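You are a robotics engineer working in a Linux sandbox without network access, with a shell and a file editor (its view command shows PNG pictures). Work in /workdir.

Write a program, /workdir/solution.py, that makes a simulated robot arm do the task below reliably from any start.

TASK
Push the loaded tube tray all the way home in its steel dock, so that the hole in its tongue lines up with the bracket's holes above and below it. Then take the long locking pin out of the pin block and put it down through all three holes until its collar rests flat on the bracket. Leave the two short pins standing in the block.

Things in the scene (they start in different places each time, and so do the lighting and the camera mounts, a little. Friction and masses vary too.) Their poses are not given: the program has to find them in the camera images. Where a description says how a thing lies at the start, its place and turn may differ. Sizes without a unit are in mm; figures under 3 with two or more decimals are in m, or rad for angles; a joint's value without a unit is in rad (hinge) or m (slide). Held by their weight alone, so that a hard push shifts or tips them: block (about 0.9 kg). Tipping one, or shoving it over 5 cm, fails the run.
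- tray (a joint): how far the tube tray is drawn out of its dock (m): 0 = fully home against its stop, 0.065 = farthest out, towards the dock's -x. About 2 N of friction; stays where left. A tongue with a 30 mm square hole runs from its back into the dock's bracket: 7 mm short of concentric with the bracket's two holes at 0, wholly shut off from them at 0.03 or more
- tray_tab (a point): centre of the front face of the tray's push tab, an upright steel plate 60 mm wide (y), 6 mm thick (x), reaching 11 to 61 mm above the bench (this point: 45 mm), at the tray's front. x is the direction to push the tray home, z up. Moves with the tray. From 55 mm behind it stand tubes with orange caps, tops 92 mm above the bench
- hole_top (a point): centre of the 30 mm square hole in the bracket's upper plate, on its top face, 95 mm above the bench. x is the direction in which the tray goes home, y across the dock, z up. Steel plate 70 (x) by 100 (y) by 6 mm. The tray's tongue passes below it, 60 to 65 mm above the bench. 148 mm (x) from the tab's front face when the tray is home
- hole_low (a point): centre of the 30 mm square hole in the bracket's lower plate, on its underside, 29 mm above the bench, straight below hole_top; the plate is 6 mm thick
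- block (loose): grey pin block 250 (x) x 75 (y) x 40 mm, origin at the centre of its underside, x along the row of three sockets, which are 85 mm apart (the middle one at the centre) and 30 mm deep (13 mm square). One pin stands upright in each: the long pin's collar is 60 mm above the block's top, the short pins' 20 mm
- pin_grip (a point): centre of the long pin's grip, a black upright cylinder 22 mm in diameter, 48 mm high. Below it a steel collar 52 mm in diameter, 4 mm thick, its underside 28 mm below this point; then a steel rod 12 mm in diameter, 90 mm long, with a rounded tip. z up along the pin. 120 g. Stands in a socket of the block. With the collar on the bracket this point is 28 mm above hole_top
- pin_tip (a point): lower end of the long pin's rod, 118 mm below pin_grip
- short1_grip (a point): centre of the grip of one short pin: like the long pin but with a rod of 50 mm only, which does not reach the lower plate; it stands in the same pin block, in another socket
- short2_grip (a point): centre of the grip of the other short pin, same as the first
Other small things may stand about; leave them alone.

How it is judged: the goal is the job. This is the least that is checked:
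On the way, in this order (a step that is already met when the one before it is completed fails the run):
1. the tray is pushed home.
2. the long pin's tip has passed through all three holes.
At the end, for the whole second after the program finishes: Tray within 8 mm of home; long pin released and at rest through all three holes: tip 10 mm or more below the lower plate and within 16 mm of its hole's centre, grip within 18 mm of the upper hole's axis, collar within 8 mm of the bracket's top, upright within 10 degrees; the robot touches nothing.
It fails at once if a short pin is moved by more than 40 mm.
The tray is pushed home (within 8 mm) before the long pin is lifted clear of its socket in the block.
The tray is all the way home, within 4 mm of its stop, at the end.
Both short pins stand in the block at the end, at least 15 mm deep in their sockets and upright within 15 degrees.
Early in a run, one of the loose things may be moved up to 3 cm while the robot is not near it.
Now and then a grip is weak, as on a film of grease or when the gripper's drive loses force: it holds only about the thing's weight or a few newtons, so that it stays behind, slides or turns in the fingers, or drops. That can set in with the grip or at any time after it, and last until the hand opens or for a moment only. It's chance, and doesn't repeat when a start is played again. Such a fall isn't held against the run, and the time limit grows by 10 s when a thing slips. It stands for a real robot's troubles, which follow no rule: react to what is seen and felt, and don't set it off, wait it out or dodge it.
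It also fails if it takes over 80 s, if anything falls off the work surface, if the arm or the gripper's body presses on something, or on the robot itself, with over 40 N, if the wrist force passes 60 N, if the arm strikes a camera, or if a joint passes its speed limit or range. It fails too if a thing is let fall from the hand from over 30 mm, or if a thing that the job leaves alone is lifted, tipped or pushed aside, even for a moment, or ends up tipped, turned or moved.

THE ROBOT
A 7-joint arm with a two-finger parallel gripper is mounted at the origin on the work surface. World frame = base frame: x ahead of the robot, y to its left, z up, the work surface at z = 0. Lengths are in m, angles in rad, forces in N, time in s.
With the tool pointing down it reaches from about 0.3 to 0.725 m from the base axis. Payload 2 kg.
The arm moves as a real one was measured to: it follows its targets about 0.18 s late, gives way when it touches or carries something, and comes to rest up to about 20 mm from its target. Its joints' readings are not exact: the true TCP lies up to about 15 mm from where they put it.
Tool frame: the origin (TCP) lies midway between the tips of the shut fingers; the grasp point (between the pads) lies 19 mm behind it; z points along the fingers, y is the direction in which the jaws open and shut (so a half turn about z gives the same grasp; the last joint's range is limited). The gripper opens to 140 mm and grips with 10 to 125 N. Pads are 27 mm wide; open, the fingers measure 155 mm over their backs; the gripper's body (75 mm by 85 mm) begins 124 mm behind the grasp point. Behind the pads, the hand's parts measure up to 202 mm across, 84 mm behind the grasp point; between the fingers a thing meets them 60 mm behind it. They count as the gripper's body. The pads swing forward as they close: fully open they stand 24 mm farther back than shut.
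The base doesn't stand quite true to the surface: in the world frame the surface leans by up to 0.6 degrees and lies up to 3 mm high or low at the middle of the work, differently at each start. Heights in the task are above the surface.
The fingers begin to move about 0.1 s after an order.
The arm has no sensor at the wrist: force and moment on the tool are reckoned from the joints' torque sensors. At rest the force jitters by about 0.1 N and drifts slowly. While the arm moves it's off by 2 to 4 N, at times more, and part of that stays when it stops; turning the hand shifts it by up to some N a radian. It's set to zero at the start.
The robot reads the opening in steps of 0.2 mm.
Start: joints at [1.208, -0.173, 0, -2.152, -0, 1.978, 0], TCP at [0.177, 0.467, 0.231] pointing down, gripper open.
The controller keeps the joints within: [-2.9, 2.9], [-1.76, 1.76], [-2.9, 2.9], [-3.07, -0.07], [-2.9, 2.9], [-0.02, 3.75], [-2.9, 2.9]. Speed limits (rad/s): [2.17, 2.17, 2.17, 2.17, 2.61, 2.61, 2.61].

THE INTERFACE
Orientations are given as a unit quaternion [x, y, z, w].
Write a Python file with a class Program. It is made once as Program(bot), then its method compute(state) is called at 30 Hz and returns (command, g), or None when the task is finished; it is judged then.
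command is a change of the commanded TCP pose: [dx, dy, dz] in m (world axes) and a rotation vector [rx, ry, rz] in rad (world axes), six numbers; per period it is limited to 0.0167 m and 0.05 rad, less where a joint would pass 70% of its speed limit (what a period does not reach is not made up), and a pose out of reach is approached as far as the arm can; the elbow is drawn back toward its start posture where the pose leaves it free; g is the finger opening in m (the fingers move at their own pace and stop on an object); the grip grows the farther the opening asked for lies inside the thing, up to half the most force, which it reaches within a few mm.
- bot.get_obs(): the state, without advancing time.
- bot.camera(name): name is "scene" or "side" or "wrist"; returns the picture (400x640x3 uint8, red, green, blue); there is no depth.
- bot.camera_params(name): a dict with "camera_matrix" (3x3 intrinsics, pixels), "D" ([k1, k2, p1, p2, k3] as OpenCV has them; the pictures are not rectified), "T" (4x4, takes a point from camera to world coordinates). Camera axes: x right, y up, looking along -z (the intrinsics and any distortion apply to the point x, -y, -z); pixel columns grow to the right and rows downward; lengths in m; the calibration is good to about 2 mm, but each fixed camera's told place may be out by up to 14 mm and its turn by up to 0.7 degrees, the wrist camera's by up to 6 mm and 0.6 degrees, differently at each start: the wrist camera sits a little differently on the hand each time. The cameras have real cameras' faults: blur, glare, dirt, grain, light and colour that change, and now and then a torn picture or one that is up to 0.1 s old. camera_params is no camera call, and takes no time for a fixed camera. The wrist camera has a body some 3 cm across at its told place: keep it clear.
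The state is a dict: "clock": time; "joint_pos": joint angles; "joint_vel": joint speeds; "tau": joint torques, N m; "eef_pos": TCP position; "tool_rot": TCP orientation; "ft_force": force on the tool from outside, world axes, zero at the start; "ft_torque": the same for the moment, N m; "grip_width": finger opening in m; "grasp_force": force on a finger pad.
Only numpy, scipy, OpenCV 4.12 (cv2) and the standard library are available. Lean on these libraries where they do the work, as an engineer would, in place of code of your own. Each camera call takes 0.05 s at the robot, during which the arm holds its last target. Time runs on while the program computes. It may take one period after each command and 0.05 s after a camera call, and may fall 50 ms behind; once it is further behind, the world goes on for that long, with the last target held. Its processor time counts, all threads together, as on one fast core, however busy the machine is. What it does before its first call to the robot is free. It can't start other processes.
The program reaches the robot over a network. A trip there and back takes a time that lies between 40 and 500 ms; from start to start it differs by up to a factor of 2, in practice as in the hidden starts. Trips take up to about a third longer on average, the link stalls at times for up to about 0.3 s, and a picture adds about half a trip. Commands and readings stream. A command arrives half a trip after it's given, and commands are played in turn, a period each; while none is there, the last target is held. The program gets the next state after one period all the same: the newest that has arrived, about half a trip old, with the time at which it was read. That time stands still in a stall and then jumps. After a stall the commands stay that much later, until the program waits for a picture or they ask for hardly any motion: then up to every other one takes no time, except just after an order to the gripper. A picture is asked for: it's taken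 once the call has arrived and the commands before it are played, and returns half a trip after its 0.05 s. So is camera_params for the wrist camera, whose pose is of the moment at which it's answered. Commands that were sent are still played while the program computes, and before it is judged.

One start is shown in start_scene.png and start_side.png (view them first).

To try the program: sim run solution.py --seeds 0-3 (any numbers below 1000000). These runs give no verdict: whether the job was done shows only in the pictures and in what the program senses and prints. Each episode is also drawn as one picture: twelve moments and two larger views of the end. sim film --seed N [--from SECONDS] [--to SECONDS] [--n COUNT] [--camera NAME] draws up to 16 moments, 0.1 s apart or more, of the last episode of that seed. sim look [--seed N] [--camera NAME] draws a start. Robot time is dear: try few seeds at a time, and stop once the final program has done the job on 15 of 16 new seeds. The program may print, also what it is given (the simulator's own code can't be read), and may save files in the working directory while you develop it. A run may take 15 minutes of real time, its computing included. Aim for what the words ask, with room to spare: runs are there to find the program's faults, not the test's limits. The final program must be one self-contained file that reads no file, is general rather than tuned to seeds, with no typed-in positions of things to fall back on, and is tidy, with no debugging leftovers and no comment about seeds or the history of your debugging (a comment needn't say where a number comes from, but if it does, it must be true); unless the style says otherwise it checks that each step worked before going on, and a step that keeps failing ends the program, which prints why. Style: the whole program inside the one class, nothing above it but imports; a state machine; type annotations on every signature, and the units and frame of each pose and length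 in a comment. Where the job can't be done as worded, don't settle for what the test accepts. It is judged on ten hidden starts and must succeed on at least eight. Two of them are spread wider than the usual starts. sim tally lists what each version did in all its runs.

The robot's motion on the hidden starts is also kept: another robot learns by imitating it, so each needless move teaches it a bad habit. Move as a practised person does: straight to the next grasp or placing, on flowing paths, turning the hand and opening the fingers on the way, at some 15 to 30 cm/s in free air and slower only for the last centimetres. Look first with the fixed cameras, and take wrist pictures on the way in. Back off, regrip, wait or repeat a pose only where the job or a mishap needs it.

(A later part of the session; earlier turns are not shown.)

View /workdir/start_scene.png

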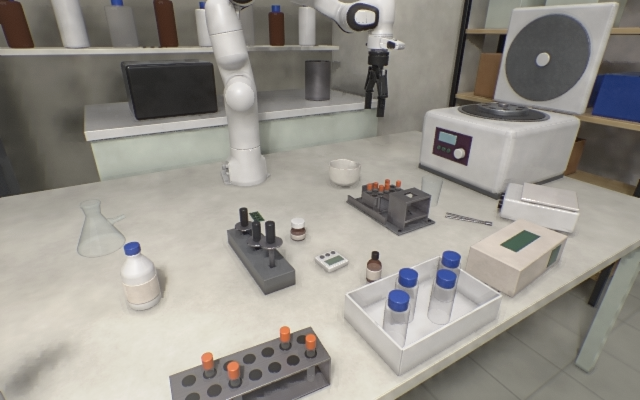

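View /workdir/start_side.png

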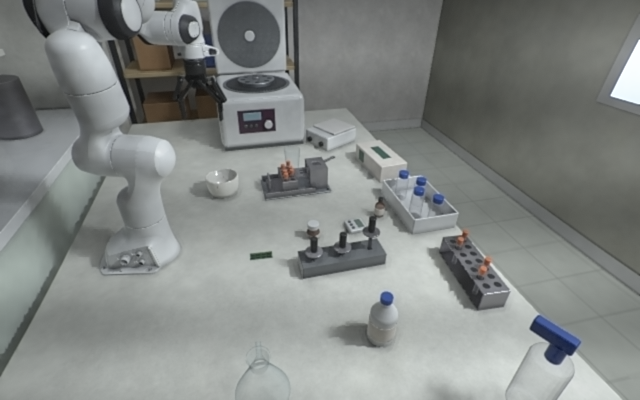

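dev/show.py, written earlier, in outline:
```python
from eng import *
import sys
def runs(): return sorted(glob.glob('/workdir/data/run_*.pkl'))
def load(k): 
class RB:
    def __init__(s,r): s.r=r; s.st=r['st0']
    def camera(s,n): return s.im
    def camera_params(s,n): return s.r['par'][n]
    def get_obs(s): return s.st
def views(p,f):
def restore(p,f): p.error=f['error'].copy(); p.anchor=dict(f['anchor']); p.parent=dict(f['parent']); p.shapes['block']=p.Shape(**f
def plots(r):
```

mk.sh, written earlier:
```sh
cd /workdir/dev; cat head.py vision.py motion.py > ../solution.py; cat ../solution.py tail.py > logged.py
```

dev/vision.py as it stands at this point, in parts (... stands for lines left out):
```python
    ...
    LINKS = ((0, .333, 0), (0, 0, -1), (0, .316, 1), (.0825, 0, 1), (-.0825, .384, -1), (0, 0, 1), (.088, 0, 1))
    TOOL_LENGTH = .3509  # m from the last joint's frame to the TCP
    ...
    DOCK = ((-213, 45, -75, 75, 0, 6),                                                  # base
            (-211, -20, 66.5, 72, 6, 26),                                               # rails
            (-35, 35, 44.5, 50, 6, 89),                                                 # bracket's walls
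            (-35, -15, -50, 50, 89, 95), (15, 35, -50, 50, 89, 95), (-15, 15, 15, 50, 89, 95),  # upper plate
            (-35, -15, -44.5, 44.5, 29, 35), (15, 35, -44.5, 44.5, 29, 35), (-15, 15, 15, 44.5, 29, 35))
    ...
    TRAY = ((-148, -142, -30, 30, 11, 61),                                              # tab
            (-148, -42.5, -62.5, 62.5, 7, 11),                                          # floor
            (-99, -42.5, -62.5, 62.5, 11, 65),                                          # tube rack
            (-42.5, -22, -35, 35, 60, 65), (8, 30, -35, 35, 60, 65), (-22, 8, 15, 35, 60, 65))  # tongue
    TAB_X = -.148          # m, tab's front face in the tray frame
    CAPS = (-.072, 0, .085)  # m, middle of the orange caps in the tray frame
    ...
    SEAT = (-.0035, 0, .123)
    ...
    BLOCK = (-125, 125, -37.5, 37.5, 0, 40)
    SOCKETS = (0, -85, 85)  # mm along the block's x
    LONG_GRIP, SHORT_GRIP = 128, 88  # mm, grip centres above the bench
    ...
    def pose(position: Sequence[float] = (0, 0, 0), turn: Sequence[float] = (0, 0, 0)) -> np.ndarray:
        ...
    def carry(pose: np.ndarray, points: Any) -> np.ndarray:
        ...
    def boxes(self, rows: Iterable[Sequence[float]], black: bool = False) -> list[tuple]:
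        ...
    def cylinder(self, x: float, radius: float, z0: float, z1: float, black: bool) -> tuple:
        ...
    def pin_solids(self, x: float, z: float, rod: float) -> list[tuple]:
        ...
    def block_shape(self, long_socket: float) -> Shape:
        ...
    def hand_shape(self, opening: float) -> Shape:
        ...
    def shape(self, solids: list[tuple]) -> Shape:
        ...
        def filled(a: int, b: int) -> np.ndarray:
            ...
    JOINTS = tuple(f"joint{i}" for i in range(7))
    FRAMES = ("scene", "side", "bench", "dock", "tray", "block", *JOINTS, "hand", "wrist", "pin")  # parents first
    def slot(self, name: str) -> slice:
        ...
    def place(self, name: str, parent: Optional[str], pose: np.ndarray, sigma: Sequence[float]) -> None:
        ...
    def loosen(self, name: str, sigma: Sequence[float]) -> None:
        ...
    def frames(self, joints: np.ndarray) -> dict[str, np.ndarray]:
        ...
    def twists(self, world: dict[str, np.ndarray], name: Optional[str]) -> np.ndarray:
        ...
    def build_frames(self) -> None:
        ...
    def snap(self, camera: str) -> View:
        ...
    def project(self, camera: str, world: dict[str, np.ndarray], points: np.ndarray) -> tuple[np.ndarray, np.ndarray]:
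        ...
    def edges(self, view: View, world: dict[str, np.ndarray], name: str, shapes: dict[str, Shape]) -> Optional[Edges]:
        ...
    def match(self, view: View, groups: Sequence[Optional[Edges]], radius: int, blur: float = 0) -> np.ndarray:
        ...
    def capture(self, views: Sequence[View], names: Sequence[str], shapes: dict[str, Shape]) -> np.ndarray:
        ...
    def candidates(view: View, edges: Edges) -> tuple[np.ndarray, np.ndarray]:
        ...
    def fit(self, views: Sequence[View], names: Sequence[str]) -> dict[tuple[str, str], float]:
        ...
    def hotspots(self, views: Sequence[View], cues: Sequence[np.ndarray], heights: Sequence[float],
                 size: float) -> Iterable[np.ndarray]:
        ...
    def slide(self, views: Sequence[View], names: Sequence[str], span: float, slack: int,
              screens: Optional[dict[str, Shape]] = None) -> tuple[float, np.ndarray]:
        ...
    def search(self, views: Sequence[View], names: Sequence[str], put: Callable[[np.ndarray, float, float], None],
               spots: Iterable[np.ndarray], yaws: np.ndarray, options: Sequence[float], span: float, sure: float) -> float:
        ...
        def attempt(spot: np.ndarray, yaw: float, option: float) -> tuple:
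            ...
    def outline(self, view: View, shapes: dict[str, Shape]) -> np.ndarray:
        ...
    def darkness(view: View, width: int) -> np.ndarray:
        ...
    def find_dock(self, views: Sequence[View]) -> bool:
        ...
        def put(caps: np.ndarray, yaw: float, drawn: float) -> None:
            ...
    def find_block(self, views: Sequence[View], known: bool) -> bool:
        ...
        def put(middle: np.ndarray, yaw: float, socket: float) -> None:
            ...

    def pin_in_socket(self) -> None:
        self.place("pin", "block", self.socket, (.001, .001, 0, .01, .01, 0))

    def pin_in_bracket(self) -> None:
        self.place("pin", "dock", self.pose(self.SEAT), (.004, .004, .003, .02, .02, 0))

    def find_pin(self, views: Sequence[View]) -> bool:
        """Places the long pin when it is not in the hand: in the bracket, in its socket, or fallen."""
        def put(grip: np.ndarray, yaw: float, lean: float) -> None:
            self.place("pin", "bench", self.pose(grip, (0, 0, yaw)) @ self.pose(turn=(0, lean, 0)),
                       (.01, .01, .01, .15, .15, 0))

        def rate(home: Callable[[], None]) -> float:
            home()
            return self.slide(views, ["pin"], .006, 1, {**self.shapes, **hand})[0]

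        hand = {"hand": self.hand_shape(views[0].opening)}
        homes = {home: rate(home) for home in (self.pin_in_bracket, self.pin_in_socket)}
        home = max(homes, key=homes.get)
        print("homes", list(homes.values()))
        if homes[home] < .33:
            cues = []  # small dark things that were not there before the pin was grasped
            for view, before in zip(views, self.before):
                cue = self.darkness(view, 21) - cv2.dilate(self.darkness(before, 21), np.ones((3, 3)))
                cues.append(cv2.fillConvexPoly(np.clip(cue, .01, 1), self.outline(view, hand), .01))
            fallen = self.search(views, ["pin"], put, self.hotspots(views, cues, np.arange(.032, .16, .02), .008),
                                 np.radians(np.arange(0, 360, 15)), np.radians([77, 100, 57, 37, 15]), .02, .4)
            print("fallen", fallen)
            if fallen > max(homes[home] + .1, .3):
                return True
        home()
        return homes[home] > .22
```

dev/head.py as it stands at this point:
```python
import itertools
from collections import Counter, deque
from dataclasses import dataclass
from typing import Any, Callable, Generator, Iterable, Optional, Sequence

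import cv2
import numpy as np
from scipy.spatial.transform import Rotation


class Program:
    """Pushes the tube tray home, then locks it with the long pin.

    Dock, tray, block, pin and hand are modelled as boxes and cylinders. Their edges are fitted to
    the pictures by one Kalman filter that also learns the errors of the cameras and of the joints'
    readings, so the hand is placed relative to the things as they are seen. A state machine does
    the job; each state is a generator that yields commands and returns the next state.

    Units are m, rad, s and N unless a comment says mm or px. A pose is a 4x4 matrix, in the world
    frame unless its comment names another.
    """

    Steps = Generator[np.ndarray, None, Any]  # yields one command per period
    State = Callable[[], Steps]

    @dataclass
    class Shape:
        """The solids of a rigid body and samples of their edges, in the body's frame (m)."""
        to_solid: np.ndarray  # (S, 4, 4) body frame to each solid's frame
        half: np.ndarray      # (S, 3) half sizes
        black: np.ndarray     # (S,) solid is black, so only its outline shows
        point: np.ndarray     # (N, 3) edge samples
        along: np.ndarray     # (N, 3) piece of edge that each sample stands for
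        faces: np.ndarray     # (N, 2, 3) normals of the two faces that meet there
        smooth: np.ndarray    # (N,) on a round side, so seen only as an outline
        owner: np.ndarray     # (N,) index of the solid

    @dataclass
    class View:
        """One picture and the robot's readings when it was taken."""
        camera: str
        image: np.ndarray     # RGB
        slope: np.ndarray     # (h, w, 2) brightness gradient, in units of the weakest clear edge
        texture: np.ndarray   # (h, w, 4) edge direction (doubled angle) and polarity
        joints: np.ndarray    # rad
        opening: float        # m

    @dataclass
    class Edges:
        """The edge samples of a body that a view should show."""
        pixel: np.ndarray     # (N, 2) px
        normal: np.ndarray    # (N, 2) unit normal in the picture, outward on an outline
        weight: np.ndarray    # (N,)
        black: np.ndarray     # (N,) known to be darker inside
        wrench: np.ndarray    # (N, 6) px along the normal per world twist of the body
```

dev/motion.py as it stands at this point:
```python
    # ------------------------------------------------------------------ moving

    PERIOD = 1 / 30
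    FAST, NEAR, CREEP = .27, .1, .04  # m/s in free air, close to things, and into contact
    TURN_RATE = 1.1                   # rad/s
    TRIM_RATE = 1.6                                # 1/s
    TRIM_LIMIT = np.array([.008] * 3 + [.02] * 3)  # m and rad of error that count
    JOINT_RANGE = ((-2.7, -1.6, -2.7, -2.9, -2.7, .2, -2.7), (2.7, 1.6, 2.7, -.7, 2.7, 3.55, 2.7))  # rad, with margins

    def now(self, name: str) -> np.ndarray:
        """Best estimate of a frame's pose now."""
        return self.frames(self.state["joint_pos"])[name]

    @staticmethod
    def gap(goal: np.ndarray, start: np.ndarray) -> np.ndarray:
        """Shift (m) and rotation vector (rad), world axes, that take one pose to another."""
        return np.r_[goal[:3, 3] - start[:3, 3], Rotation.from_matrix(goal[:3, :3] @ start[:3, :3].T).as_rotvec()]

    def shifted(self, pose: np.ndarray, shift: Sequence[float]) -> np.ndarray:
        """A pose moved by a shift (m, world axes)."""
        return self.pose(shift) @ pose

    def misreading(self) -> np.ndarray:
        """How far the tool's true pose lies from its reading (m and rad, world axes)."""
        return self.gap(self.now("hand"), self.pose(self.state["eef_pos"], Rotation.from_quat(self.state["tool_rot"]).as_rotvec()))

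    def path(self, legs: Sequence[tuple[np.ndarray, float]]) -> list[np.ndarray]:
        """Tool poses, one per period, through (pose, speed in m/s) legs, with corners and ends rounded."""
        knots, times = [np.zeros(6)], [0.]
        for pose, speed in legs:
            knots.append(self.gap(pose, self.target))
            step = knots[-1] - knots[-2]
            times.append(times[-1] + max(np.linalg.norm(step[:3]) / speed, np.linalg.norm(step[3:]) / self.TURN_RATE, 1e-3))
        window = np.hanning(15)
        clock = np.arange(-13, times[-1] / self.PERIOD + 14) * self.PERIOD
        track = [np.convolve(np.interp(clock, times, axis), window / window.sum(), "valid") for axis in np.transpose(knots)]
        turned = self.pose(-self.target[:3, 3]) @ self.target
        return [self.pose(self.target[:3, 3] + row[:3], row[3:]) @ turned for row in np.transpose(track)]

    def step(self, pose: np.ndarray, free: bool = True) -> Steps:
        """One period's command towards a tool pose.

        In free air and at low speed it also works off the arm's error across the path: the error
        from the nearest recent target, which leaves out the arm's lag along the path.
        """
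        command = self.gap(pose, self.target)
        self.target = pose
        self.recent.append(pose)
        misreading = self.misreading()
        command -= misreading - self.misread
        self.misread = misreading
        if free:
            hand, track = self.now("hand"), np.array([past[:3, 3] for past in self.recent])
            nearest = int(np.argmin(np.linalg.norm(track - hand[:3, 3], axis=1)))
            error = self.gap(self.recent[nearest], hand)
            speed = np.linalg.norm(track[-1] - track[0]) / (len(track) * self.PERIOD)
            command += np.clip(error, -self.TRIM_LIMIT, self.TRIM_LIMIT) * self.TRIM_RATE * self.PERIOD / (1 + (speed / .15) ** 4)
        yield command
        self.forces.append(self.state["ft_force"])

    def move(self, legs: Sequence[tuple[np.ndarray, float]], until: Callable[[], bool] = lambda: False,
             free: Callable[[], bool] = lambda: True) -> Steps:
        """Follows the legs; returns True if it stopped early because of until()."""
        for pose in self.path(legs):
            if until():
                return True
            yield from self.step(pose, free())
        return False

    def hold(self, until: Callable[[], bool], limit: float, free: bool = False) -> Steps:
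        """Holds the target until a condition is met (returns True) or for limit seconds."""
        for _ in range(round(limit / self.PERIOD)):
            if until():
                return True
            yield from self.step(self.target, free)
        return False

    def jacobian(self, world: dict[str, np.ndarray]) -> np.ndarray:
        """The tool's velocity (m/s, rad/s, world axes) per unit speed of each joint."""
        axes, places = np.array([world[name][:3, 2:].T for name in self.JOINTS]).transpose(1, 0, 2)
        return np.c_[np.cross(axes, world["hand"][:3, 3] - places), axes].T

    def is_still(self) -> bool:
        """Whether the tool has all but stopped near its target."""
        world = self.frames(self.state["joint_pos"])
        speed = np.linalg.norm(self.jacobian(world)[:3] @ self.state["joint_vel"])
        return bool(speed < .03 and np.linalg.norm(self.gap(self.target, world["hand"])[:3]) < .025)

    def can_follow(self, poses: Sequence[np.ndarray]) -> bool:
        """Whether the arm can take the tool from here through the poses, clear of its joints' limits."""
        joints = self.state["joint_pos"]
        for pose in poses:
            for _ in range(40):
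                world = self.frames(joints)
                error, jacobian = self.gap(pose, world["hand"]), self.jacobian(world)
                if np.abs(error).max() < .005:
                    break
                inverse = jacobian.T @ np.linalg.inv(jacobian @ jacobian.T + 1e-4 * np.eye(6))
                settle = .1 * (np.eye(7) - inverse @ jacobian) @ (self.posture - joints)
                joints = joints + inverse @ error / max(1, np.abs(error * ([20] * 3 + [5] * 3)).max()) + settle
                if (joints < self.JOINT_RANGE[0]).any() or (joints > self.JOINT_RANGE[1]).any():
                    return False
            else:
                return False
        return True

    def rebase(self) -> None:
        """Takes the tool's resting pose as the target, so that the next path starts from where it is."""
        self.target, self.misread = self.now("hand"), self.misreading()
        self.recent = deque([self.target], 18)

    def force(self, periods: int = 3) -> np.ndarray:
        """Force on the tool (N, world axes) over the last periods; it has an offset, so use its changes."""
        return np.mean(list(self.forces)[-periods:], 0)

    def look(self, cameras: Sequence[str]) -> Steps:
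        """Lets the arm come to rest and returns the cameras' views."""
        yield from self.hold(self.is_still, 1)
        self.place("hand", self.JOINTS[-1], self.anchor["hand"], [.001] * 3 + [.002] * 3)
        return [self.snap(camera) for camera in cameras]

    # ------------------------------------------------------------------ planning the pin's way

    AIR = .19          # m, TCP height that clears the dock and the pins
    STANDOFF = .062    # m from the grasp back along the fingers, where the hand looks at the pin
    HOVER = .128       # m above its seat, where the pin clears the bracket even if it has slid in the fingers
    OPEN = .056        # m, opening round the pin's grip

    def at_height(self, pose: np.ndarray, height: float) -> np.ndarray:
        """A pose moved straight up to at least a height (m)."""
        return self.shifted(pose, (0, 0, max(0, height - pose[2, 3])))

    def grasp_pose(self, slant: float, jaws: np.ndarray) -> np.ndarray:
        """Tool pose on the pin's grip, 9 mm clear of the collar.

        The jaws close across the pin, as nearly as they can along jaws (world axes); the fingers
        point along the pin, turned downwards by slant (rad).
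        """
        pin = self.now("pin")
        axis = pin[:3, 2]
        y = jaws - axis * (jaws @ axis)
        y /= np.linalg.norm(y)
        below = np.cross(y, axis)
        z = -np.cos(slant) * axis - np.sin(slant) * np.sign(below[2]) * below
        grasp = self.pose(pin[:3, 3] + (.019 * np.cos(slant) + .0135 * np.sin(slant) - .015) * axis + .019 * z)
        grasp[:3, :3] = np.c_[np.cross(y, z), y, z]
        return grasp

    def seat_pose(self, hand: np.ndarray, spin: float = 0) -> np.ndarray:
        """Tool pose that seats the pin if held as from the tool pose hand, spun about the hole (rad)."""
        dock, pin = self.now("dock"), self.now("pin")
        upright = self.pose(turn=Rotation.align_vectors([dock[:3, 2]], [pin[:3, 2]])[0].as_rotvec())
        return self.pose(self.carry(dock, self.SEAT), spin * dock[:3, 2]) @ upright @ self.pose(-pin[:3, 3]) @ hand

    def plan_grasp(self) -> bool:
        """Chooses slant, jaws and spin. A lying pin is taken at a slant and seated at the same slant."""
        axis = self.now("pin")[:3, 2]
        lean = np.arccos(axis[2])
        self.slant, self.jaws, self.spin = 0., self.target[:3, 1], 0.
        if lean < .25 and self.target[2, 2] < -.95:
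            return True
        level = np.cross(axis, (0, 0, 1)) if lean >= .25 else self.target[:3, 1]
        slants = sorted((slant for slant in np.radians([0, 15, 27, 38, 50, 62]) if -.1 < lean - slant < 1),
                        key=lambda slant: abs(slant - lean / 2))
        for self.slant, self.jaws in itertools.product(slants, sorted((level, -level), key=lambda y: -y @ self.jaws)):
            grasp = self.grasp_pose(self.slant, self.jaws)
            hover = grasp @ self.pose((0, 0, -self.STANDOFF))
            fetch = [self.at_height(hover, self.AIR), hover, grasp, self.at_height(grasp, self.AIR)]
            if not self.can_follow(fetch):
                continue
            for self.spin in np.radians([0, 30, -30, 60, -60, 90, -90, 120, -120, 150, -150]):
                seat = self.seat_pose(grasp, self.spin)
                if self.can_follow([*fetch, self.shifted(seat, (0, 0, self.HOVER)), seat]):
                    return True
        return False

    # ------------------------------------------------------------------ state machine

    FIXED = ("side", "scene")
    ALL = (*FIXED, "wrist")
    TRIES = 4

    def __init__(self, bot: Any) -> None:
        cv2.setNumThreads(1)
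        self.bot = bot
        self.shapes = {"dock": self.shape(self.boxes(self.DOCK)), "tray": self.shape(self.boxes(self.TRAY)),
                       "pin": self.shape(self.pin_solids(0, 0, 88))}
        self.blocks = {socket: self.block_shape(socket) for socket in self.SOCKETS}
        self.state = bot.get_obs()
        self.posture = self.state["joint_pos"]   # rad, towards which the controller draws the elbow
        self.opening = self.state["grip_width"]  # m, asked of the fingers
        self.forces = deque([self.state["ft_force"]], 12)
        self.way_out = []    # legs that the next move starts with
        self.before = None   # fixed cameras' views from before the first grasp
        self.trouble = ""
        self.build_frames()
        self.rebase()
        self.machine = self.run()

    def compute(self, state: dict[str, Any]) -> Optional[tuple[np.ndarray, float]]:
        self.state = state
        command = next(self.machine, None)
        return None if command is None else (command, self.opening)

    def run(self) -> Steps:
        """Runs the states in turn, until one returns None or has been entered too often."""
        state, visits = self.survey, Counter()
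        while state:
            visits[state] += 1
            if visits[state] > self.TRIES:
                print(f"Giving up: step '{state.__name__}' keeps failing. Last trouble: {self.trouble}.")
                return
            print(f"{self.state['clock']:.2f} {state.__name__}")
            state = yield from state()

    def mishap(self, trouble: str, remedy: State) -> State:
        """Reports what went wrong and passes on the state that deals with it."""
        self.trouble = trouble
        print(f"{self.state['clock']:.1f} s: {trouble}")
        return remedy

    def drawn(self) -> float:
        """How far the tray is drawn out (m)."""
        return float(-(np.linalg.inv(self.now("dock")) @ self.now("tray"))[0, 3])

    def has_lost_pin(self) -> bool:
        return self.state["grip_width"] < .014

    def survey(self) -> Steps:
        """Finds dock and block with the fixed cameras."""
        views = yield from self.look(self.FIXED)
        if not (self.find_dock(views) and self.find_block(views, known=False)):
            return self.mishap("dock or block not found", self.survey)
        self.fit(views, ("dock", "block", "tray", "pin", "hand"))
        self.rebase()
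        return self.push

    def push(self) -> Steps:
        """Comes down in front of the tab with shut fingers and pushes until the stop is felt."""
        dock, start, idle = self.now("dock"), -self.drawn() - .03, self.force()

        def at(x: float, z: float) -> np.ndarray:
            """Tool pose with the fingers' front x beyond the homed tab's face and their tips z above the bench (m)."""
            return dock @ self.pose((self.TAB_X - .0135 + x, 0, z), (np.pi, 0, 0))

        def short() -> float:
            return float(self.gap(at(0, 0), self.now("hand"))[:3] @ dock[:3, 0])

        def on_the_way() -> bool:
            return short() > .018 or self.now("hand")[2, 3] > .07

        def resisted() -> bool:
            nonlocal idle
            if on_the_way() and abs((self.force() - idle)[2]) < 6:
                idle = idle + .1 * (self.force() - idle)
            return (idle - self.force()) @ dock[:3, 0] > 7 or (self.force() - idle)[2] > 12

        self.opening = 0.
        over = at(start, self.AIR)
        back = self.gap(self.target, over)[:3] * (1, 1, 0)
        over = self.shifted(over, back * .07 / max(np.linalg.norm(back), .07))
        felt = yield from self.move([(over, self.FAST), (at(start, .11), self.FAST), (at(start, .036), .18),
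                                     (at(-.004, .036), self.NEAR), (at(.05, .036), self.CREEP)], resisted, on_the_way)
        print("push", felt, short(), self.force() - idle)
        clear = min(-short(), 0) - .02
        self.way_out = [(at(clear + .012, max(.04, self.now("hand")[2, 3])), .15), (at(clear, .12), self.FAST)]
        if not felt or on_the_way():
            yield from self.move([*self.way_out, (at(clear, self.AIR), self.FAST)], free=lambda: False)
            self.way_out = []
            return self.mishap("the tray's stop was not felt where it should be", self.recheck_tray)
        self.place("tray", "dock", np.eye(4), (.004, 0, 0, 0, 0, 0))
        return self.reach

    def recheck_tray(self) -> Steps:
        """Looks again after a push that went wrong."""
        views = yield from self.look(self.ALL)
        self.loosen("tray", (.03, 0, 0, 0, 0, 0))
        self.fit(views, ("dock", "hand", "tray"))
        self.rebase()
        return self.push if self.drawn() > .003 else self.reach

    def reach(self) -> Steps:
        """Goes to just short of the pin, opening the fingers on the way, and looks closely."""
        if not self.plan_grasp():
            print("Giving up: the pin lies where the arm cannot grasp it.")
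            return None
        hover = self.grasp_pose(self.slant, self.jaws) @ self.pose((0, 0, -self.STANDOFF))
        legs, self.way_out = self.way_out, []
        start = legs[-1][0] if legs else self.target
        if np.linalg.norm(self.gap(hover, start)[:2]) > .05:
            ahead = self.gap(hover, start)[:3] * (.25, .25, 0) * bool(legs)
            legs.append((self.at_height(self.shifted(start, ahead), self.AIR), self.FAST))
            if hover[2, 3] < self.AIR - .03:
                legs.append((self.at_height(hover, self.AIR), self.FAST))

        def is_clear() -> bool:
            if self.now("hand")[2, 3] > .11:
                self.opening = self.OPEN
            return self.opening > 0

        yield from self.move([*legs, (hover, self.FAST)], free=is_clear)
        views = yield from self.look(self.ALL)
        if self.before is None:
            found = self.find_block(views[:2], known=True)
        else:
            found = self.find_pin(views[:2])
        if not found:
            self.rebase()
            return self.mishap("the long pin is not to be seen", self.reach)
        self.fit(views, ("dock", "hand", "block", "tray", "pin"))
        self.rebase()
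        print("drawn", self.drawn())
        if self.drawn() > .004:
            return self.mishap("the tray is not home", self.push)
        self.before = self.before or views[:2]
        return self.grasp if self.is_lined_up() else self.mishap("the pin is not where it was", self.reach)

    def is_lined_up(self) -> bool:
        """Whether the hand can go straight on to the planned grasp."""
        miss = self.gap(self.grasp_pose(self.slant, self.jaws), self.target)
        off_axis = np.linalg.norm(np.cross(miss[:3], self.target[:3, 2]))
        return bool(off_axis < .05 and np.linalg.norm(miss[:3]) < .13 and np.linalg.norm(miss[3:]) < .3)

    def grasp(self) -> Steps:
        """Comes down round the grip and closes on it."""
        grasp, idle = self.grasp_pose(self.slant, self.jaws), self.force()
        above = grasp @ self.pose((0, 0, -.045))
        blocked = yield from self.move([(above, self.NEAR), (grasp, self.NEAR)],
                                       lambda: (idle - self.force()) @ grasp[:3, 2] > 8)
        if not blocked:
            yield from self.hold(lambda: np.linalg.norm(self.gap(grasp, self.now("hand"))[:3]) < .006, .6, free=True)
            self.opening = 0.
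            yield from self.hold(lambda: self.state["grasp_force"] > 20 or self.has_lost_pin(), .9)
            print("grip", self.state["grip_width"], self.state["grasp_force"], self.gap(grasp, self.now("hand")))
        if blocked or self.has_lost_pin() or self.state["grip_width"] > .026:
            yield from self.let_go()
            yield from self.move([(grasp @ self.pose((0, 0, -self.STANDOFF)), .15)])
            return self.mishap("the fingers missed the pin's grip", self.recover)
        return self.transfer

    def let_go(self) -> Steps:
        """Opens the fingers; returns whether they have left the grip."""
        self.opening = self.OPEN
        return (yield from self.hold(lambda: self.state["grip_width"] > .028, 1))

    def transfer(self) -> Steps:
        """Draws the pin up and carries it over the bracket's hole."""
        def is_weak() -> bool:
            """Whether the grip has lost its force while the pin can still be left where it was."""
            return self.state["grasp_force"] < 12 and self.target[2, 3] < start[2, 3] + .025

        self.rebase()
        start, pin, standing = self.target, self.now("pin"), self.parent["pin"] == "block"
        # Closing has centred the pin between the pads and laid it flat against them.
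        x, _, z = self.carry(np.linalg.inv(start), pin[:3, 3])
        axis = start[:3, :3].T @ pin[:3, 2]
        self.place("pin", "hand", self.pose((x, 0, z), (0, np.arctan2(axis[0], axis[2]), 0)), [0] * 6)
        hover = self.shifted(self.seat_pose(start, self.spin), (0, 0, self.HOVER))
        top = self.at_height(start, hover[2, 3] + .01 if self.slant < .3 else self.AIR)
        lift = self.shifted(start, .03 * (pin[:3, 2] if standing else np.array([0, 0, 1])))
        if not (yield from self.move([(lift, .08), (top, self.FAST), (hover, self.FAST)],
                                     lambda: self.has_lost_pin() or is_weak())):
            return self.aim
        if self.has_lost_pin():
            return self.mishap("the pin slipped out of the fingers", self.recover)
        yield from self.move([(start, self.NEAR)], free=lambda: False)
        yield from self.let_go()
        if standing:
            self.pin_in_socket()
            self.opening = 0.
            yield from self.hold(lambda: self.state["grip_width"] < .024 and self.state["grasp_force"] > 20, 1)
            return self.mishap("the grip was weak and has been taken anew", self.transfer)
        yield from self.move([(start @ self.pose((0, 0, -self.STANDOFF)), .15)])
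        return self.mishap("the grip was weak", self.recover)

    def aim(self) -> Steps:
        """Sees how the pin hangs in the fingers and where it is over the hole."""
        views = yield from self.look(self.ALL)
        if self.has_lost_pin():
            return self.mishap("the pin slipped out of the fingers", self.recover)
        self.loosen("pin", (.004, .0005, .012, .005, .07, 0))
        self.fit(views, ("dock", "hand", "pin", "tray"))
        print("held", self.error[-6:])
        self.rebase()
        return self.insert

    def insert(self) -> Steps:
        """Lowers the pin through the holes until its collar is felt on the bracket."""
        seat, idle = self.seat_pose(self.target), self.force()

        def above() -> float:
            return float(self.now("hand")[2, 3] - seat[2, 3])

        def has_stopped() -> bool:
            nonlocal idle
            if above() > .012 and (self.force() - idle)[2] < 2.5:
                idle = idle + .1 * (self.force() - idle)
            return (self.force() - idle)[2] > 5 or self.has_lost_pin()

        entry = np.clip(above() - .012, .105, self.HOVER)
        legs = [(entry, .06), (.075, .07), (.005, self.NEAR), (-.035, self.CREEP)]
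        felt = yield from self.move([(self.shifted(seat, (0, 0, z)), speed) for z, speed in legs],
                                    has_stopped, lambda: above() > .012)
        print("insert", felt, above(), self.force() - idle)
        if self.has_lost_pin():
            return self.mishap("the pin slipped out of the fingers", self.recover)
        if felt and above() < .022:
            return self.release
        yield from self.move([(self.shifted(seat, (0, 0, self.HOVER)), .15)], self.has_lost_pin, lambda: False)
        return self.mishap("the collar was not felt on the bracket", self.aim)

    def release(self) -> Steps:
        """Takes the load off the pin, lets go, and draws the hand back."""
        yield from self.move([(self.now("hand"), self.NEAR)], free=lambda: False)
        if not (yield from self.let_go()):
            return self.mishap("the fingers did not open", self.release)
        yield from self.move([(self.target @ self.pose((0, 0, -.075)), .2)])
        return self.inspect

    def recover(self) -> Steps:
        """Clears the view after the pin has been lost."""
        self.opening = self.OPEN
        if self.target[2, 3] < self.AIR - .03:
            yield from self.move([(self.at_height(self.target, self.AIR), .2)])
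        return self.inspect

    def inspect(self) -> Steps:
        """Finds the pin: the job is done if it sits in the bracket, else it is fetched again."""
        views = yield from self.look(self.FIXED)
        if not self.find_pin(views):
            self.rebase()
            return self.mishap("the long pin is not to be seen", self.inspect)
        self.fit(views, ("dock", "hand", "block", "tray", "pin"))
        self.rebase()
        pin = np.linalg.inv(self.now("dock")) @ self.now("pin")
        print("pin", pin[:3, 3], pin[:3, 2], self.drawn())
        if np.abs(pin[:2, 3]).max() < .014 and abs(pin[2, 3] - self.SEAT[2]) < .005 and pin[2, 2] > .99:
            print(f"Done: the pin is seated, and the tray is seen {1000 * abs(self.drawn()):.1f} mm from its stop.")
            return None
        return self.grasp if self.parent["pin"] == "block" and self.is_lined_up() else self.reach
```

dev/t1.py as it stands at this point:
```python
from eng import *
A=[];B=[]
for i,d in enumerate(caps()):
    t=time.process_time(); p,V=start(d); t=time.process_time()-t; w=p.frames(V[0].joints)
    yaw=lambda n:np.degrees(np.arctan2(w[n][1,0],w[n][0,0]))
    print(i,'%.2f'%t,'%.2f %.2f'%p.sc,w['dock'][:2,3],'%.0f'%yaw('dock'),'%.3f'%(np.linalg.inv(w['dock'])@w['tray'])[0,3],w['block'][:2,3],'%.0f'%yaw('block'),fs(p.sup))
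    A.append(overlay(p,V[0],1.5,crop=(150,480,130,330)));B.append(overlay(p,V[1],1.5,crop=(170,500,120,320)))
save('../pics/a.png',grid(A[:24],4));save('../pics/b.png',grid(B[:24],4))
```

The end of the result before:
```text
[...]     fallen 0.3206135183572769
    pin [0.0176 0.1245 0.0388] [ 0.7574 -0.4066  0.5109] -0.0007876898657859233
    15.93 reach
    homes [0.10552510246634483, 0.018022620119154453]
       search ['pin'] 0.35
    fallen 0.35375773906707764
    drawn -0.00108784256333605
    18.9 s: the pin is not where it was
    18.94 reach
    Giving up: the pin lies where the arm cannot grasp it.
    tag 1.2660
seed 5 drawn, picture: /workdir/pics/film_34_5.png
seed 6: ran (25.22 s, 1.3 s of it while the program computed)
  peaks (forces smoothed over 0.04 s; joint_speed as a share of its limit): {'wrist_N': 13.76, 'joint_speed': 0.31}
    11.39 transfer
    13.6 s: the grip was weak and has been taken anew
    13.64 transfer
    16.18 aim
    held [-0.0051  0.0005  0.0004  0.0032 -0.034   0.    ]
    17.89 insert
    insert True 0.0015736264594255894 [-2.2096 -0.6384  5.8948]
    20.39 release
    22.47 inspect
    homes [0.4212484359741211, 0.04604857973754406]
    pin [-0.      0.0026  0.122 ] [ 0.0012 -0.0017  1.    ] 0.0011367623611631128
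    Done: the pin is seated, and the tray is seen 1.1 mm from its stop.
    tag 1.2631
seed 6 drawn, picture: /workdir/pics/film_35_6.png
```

```bash
cd /workdir/dev; python3 show.py 1.2660 2 3; cd ..; sim film --seed 5 --from 14.4 --to 17 --n 12; sim film --seed 6 --from 11.2 --to 14.5 --n 12 --camera side
```

View /workdir/pics/film_34_5.png

View /workdir/pics/b.png

```text
picture: /workdir/pics/part_0_5.png
picture: /workdir/pics/part_1_6.png
```

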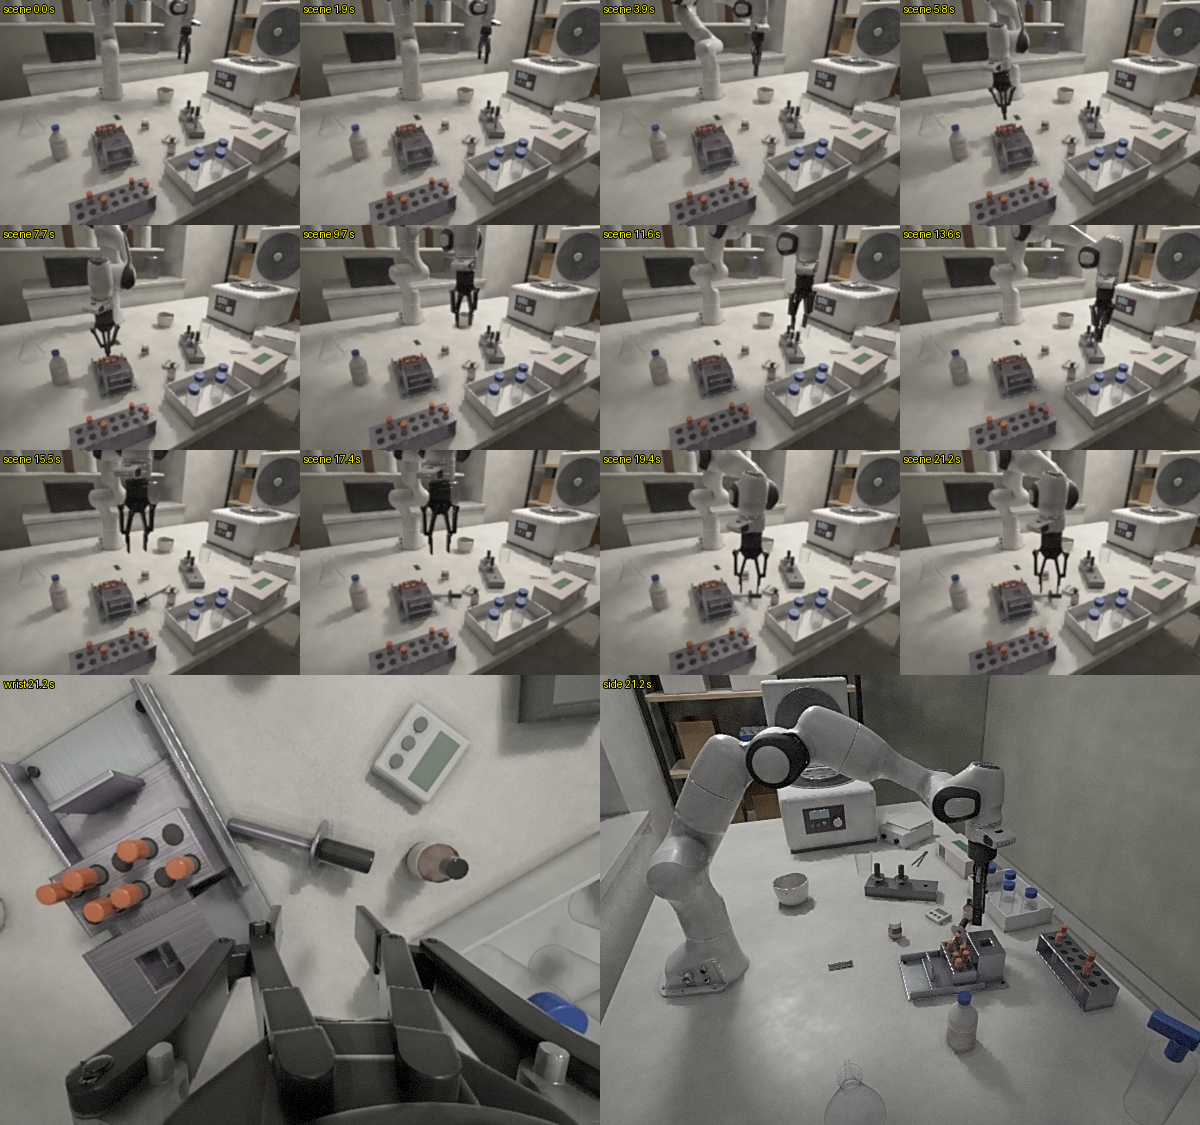

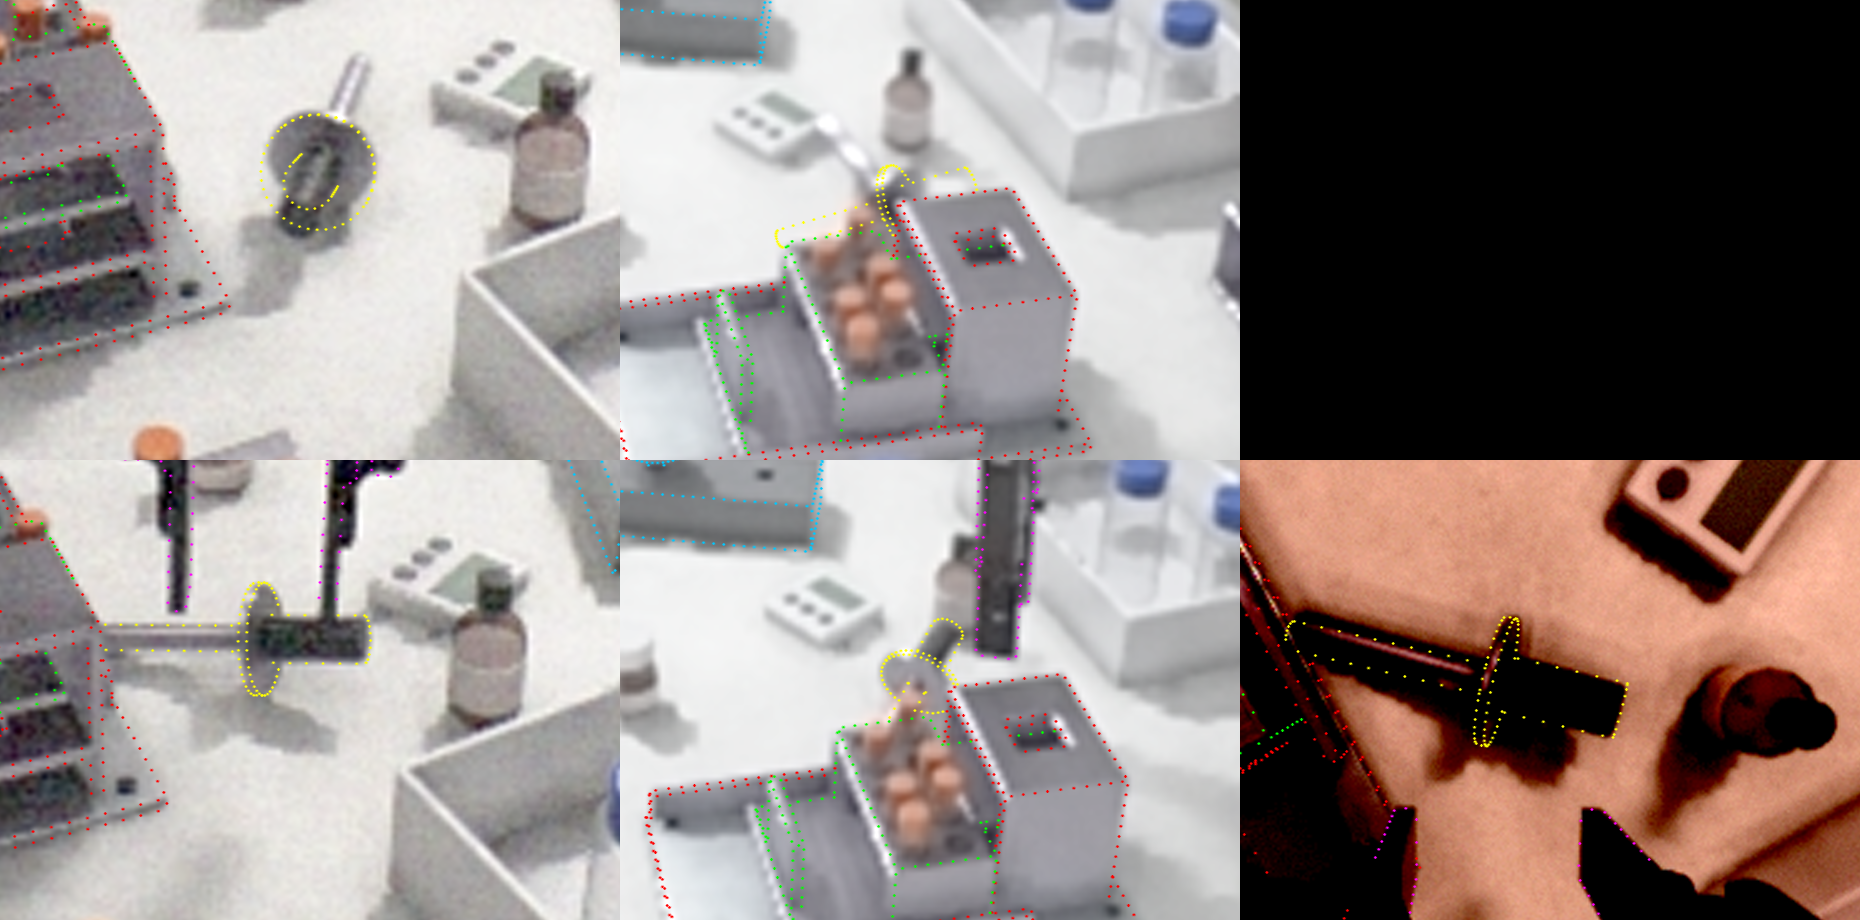

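```bash
cd /workdir/dev; python3 - <<'E'
s=open('vision.py').read()
i=s.index("    def find_pin(")
s=s[:i]+'''    def pin_on_bench(self, pose: np.ndarray) -> None:
        self.place("pin", "bench", pose, (.008, .008, .008, .12, .12, 0))

    def find_pin(self, views: Sequence[View]) -> bool:
        """Places the long pin if it is in the bracket, in its socket, or where it was last seen lying."""
        def rate(home: Callable[[], None]) -> float:
            home()
            return self.slide(views, ["pin"], .006, 1, screens)[0]

        screens = {**self.shapes, "hand": self.hand_shape(views[0].opening)}
        homes = [self.pin_in_bracket, self.pin_in_socket]
        if self.parent["pin"] == "bench":
            homes.append(partial(self.pin_on_bench, np.linalg.inv(self.now("bench")) @ self.now("pin")))
        scores = [rate(home) for home in homes]
        print("homes", scores)
        homes[int(np.argmax(scores))]()
        return max(scores) > .24

    def find_fallen_pin(self, views: Sequence[View]) -> bool:
        """Places the long pin by searching at small dark things that have appeared since it was grasped."""
        def put(grip: np.ndarray, yaw: float, lean: float) -> None:
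            self.pin_on_bench(self.pose(grip, (0, 0, yaw)) @ self.pose(turn=(0, lean, 0)))

        hand, cues = {"hand": self.hand_shape(views[0].opening)}, []
        for view, before in zip(views, self.before):
            cue = self.darkness(view, 21) - cv2.dilate(self.darkness(before, 21), np.ones((3, 3)))
            cues.append(cv2.fillConvexPoly(np.clip(cue, .05, 1), self.outline(view, hand), .05))
        leans = np.radians([107, 92, 77, 55, 30, 5])  # on the bench it rests on its collar and its grip's end
        return self.search(views, ["pin"], put, self.hotspots(views, cues, np.arange(.018, .15, .02), .008),
                           np.radians(np.arange(0, 360, 15)), leans, .025, .36) > .25

'''
open('vision.py','w').write(s)
s=open('head.py').read()
s=s.replace("from typing","from functools import partial\nfrom typing")
open('head.py','w').write(s)

s=open('motion.py').read()
i=s.index("        grasp = self.pose(pin[:3, 3] + (.019"); j=s.index("        grasp[:3, :3] = np.c_")
s=s[:i]+'''        room = (np.linalg.inv(self.now("bench")) @ pin)[2, 3] - .005 - .0135 * np.hypot(z[0], z[1])
        depth = np.clip(room / -z[2], .004, .019)  # m that the tips reach past the pin's axis, clear of the bench
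        grasp = self.pose(pin[:3, 3] + (depth * np.cos(slant) + .0135 * np.sin(slant) - .015) * axis + depth * z)
'''+s[j:]
i=s.index("    def plan_grasp"); j=s.index("    # ------------------------------------------------------------------ state machine")
s=s[:i]+'''    def is_roomy(self, tool: np.ndarray) -> bool:
        """Whether the open hand at a tool pose stays out of dock, tray and block, with its camera well above them."""
        world = self.frames(self.state["joint_pos"])
        points = self.carry(tool, self.hand_shape(self.OPEN).point)
        for name in ("dock", "tray", "block"):
            to_solid = self.shapes[name].to_solid @ np.linalg.inv(world[name])
            local = to_solid[:, :3, :3] @ points.T + to_solid[:, :3, 3:]
            if (np.abs(local) < self.shapes[name].half[..., None]).all(1).any():
                return False
        return bool((tool @ self.anchor["wrist"])[2, 3] > .135)

    def plan_grasp(self) -> bool:
        """Chooses slant, jaws and spin. A lying pin is taken at a slant and seated at the same slant."""
        axis = self.now("pin")[:3, 2]
        lean = np.arccos(axis[2])
        self.slant, self.jaws, self.spin = 0., self.target[:3, 1], 0.
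        if lean < .25 and self.target[2, 2] < -.95:
            return True
        level = np.cross(axis, (0, 0, 1)) if lean >= .25 else self.jaws
        slants = [np.clip(lean - tilt, 0, 1.55) for tilt in np.radians([32, 42, 20, 52, 5])]
        for self.slant, self.jaws in itertools.product(slants, sorted((level, -level), key=lambda y: -y @ self.jaws)):
            grasp = self.grasp_pose(self.slant, self.jaws)
            hover = grasp @ self.pose((0, 0, -self.STANDOFF))
            joints = self.follow(self.state["joint_pos"], [self.at_height(hover, self.AIR), hover, grasp,
                                                           self.at_height(grasp, self.AIR)])
            if joints is None or not self.is_roomy(grasp):
                continue
            # Seating is tried first with the fingers pointing away from the robot's base.
            fingers, hole = self.seat_pose(grasp)[:3, 2], self.now("dock")[:3, 3]
            outward = (np.arctan2(hole[1], hole[0]) - np.arctan2(fingers[1], fingers[0])) * (self.slant > .3)
            for self.spin in outward + np.radians([0, 30, -30, 60, -60, 90, -90]):
                seat = self.seat_pose(grasp, self.spin)
                if self.follow(joints, [self.shifted(seat, (0, 0, self.HOVER)), seat]) is not None and self.is_roomy(seat):
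                    return True
        return False

'''+s[j:]
s=s.replace('''    def can_follow(self, poses: Sequence[np.ndarray]) -> bool:
        """Whether the arm can take the tool from here through the poses, clear of its joints' limits."""
        joints = self.state["joint_pos"]
''','''    def follow(self, joints: np.ndarray, poses: Sequence[np.ndarray]) -> Optional[np.ndarray]:
        """The joints (rad) after taking the tool through the poses; None if reach or range forbids it."""
''').replace('''.any():
                    return False
            else:
                return False
        return True
''','''.any():
                    return None
            else:
                return None
        return joints
''')
s=s.replace('''        if self.before is None:
            found = self.find_block(views[:2], known=True)
        else:
            found = self.find_pin(views[:2])
        if not found:
            self.rebase()
            return self.mishap("the long pin is not to be seen", self.reach)
''','''        self.rebase()
        if self.before is None and not self.find_block(views[:2], known=True):
            return self.mishap("the block is not to be seen", self.survey)
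        if self.before is not None and not self.find_pin(views[:2]):
            return self.mishap("the pin is not where it was", self.recover)
''')
s=s.replace('''        if not self.find_pin(views):
            self.rebase()
            return self.mishap("the long pin is not to be seen", self.inspect)
        self.fit(views, ("dock", "hand", "block", "tray", "pin"))
        self.rebase()
''','''        at_rest = self.find_pin(views)
        if at_rest or self.find_fallen_pin(views):
            self.fit(views, ("dock", "hand", "block", "tray", "pin"))
        self.rebase()
        if not at_rest:
            return self.mishap("the pin has not yet been seen at rest", self.inspect)
''').replace("TRIES = 4","TRIES = 7")
open('motion.py','w').write(s)
E
sh mk.sh; cat > t3.py <<'E'
from show import *
r=load('1.2660'); p=P2(RB(r)); F=r['fits']; p.before=views(p,F[1])[:2]; restore(p,F[1])
for f in F[2:]:
    V=views(p,f)[:2]; t=time.process_time(); p.find_fallen_pin(V); print(p.scs,time.process_time()-t); p.spread[:-6,:-6]*=.01; print(fs(p.fit(V,('pin',))),p.now('pin')[:3,2:].T, p.find_pin(V))
st=[l for l in r['log'] if l['fit']==3][0]['st']; p.state=st; p.rebase()
for x,y in((.45,.1),(.55,.1),(.62,.05),(.68,.05)):
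    row=[];t=time.process_time()
    for yaw in range(0,360,30):
        p.pin_on_bench(p.pose((x-.5,y-.05,.0175),(0,0,np.radians(yaw)))@p.pose(turn=(0,np.radians(107),0)))
        row.append('%3d/%4d'%(np.degrees(p.slant),np.degrees(p.spin)) if p.plan_grasp() else '   --   ')
    print(x,y,' '.join(row),(time.process_time()-t)/12)
save('../pics/a.png',plots(load('1.2631')))
E
export OMP_NUM_THREADS=1 OPENBLAS_NUM_THREADS=1; python3 t3.py
```

View /workdir/pics/a.png

```text
(0.34705647081136703,) 0.83192731
Traceback (most recent call last):
  File "/workdir/dev/t3.py", line 4, in <module>
    V=views(p,f)[:2]; t=time.process_time(); p.find_fallen_pin(V); print(p.scs,time.process_time()-t); p.spread[:-6,:-6]*=.01; print(fs(p.fit(V,('pin',))),p.now('pin')[:3,2:].T, p.find_pin(V))
                                                                                                                                                                                  ~~~~~~~~~~^^^
  File "solution.py", line 513, in find_pin
  File "solution.py", line 506, in rate
  File "solution.py", line 495, in pin_in_socket
AttributeError: 'P2' object has no attribute 'socket'
```

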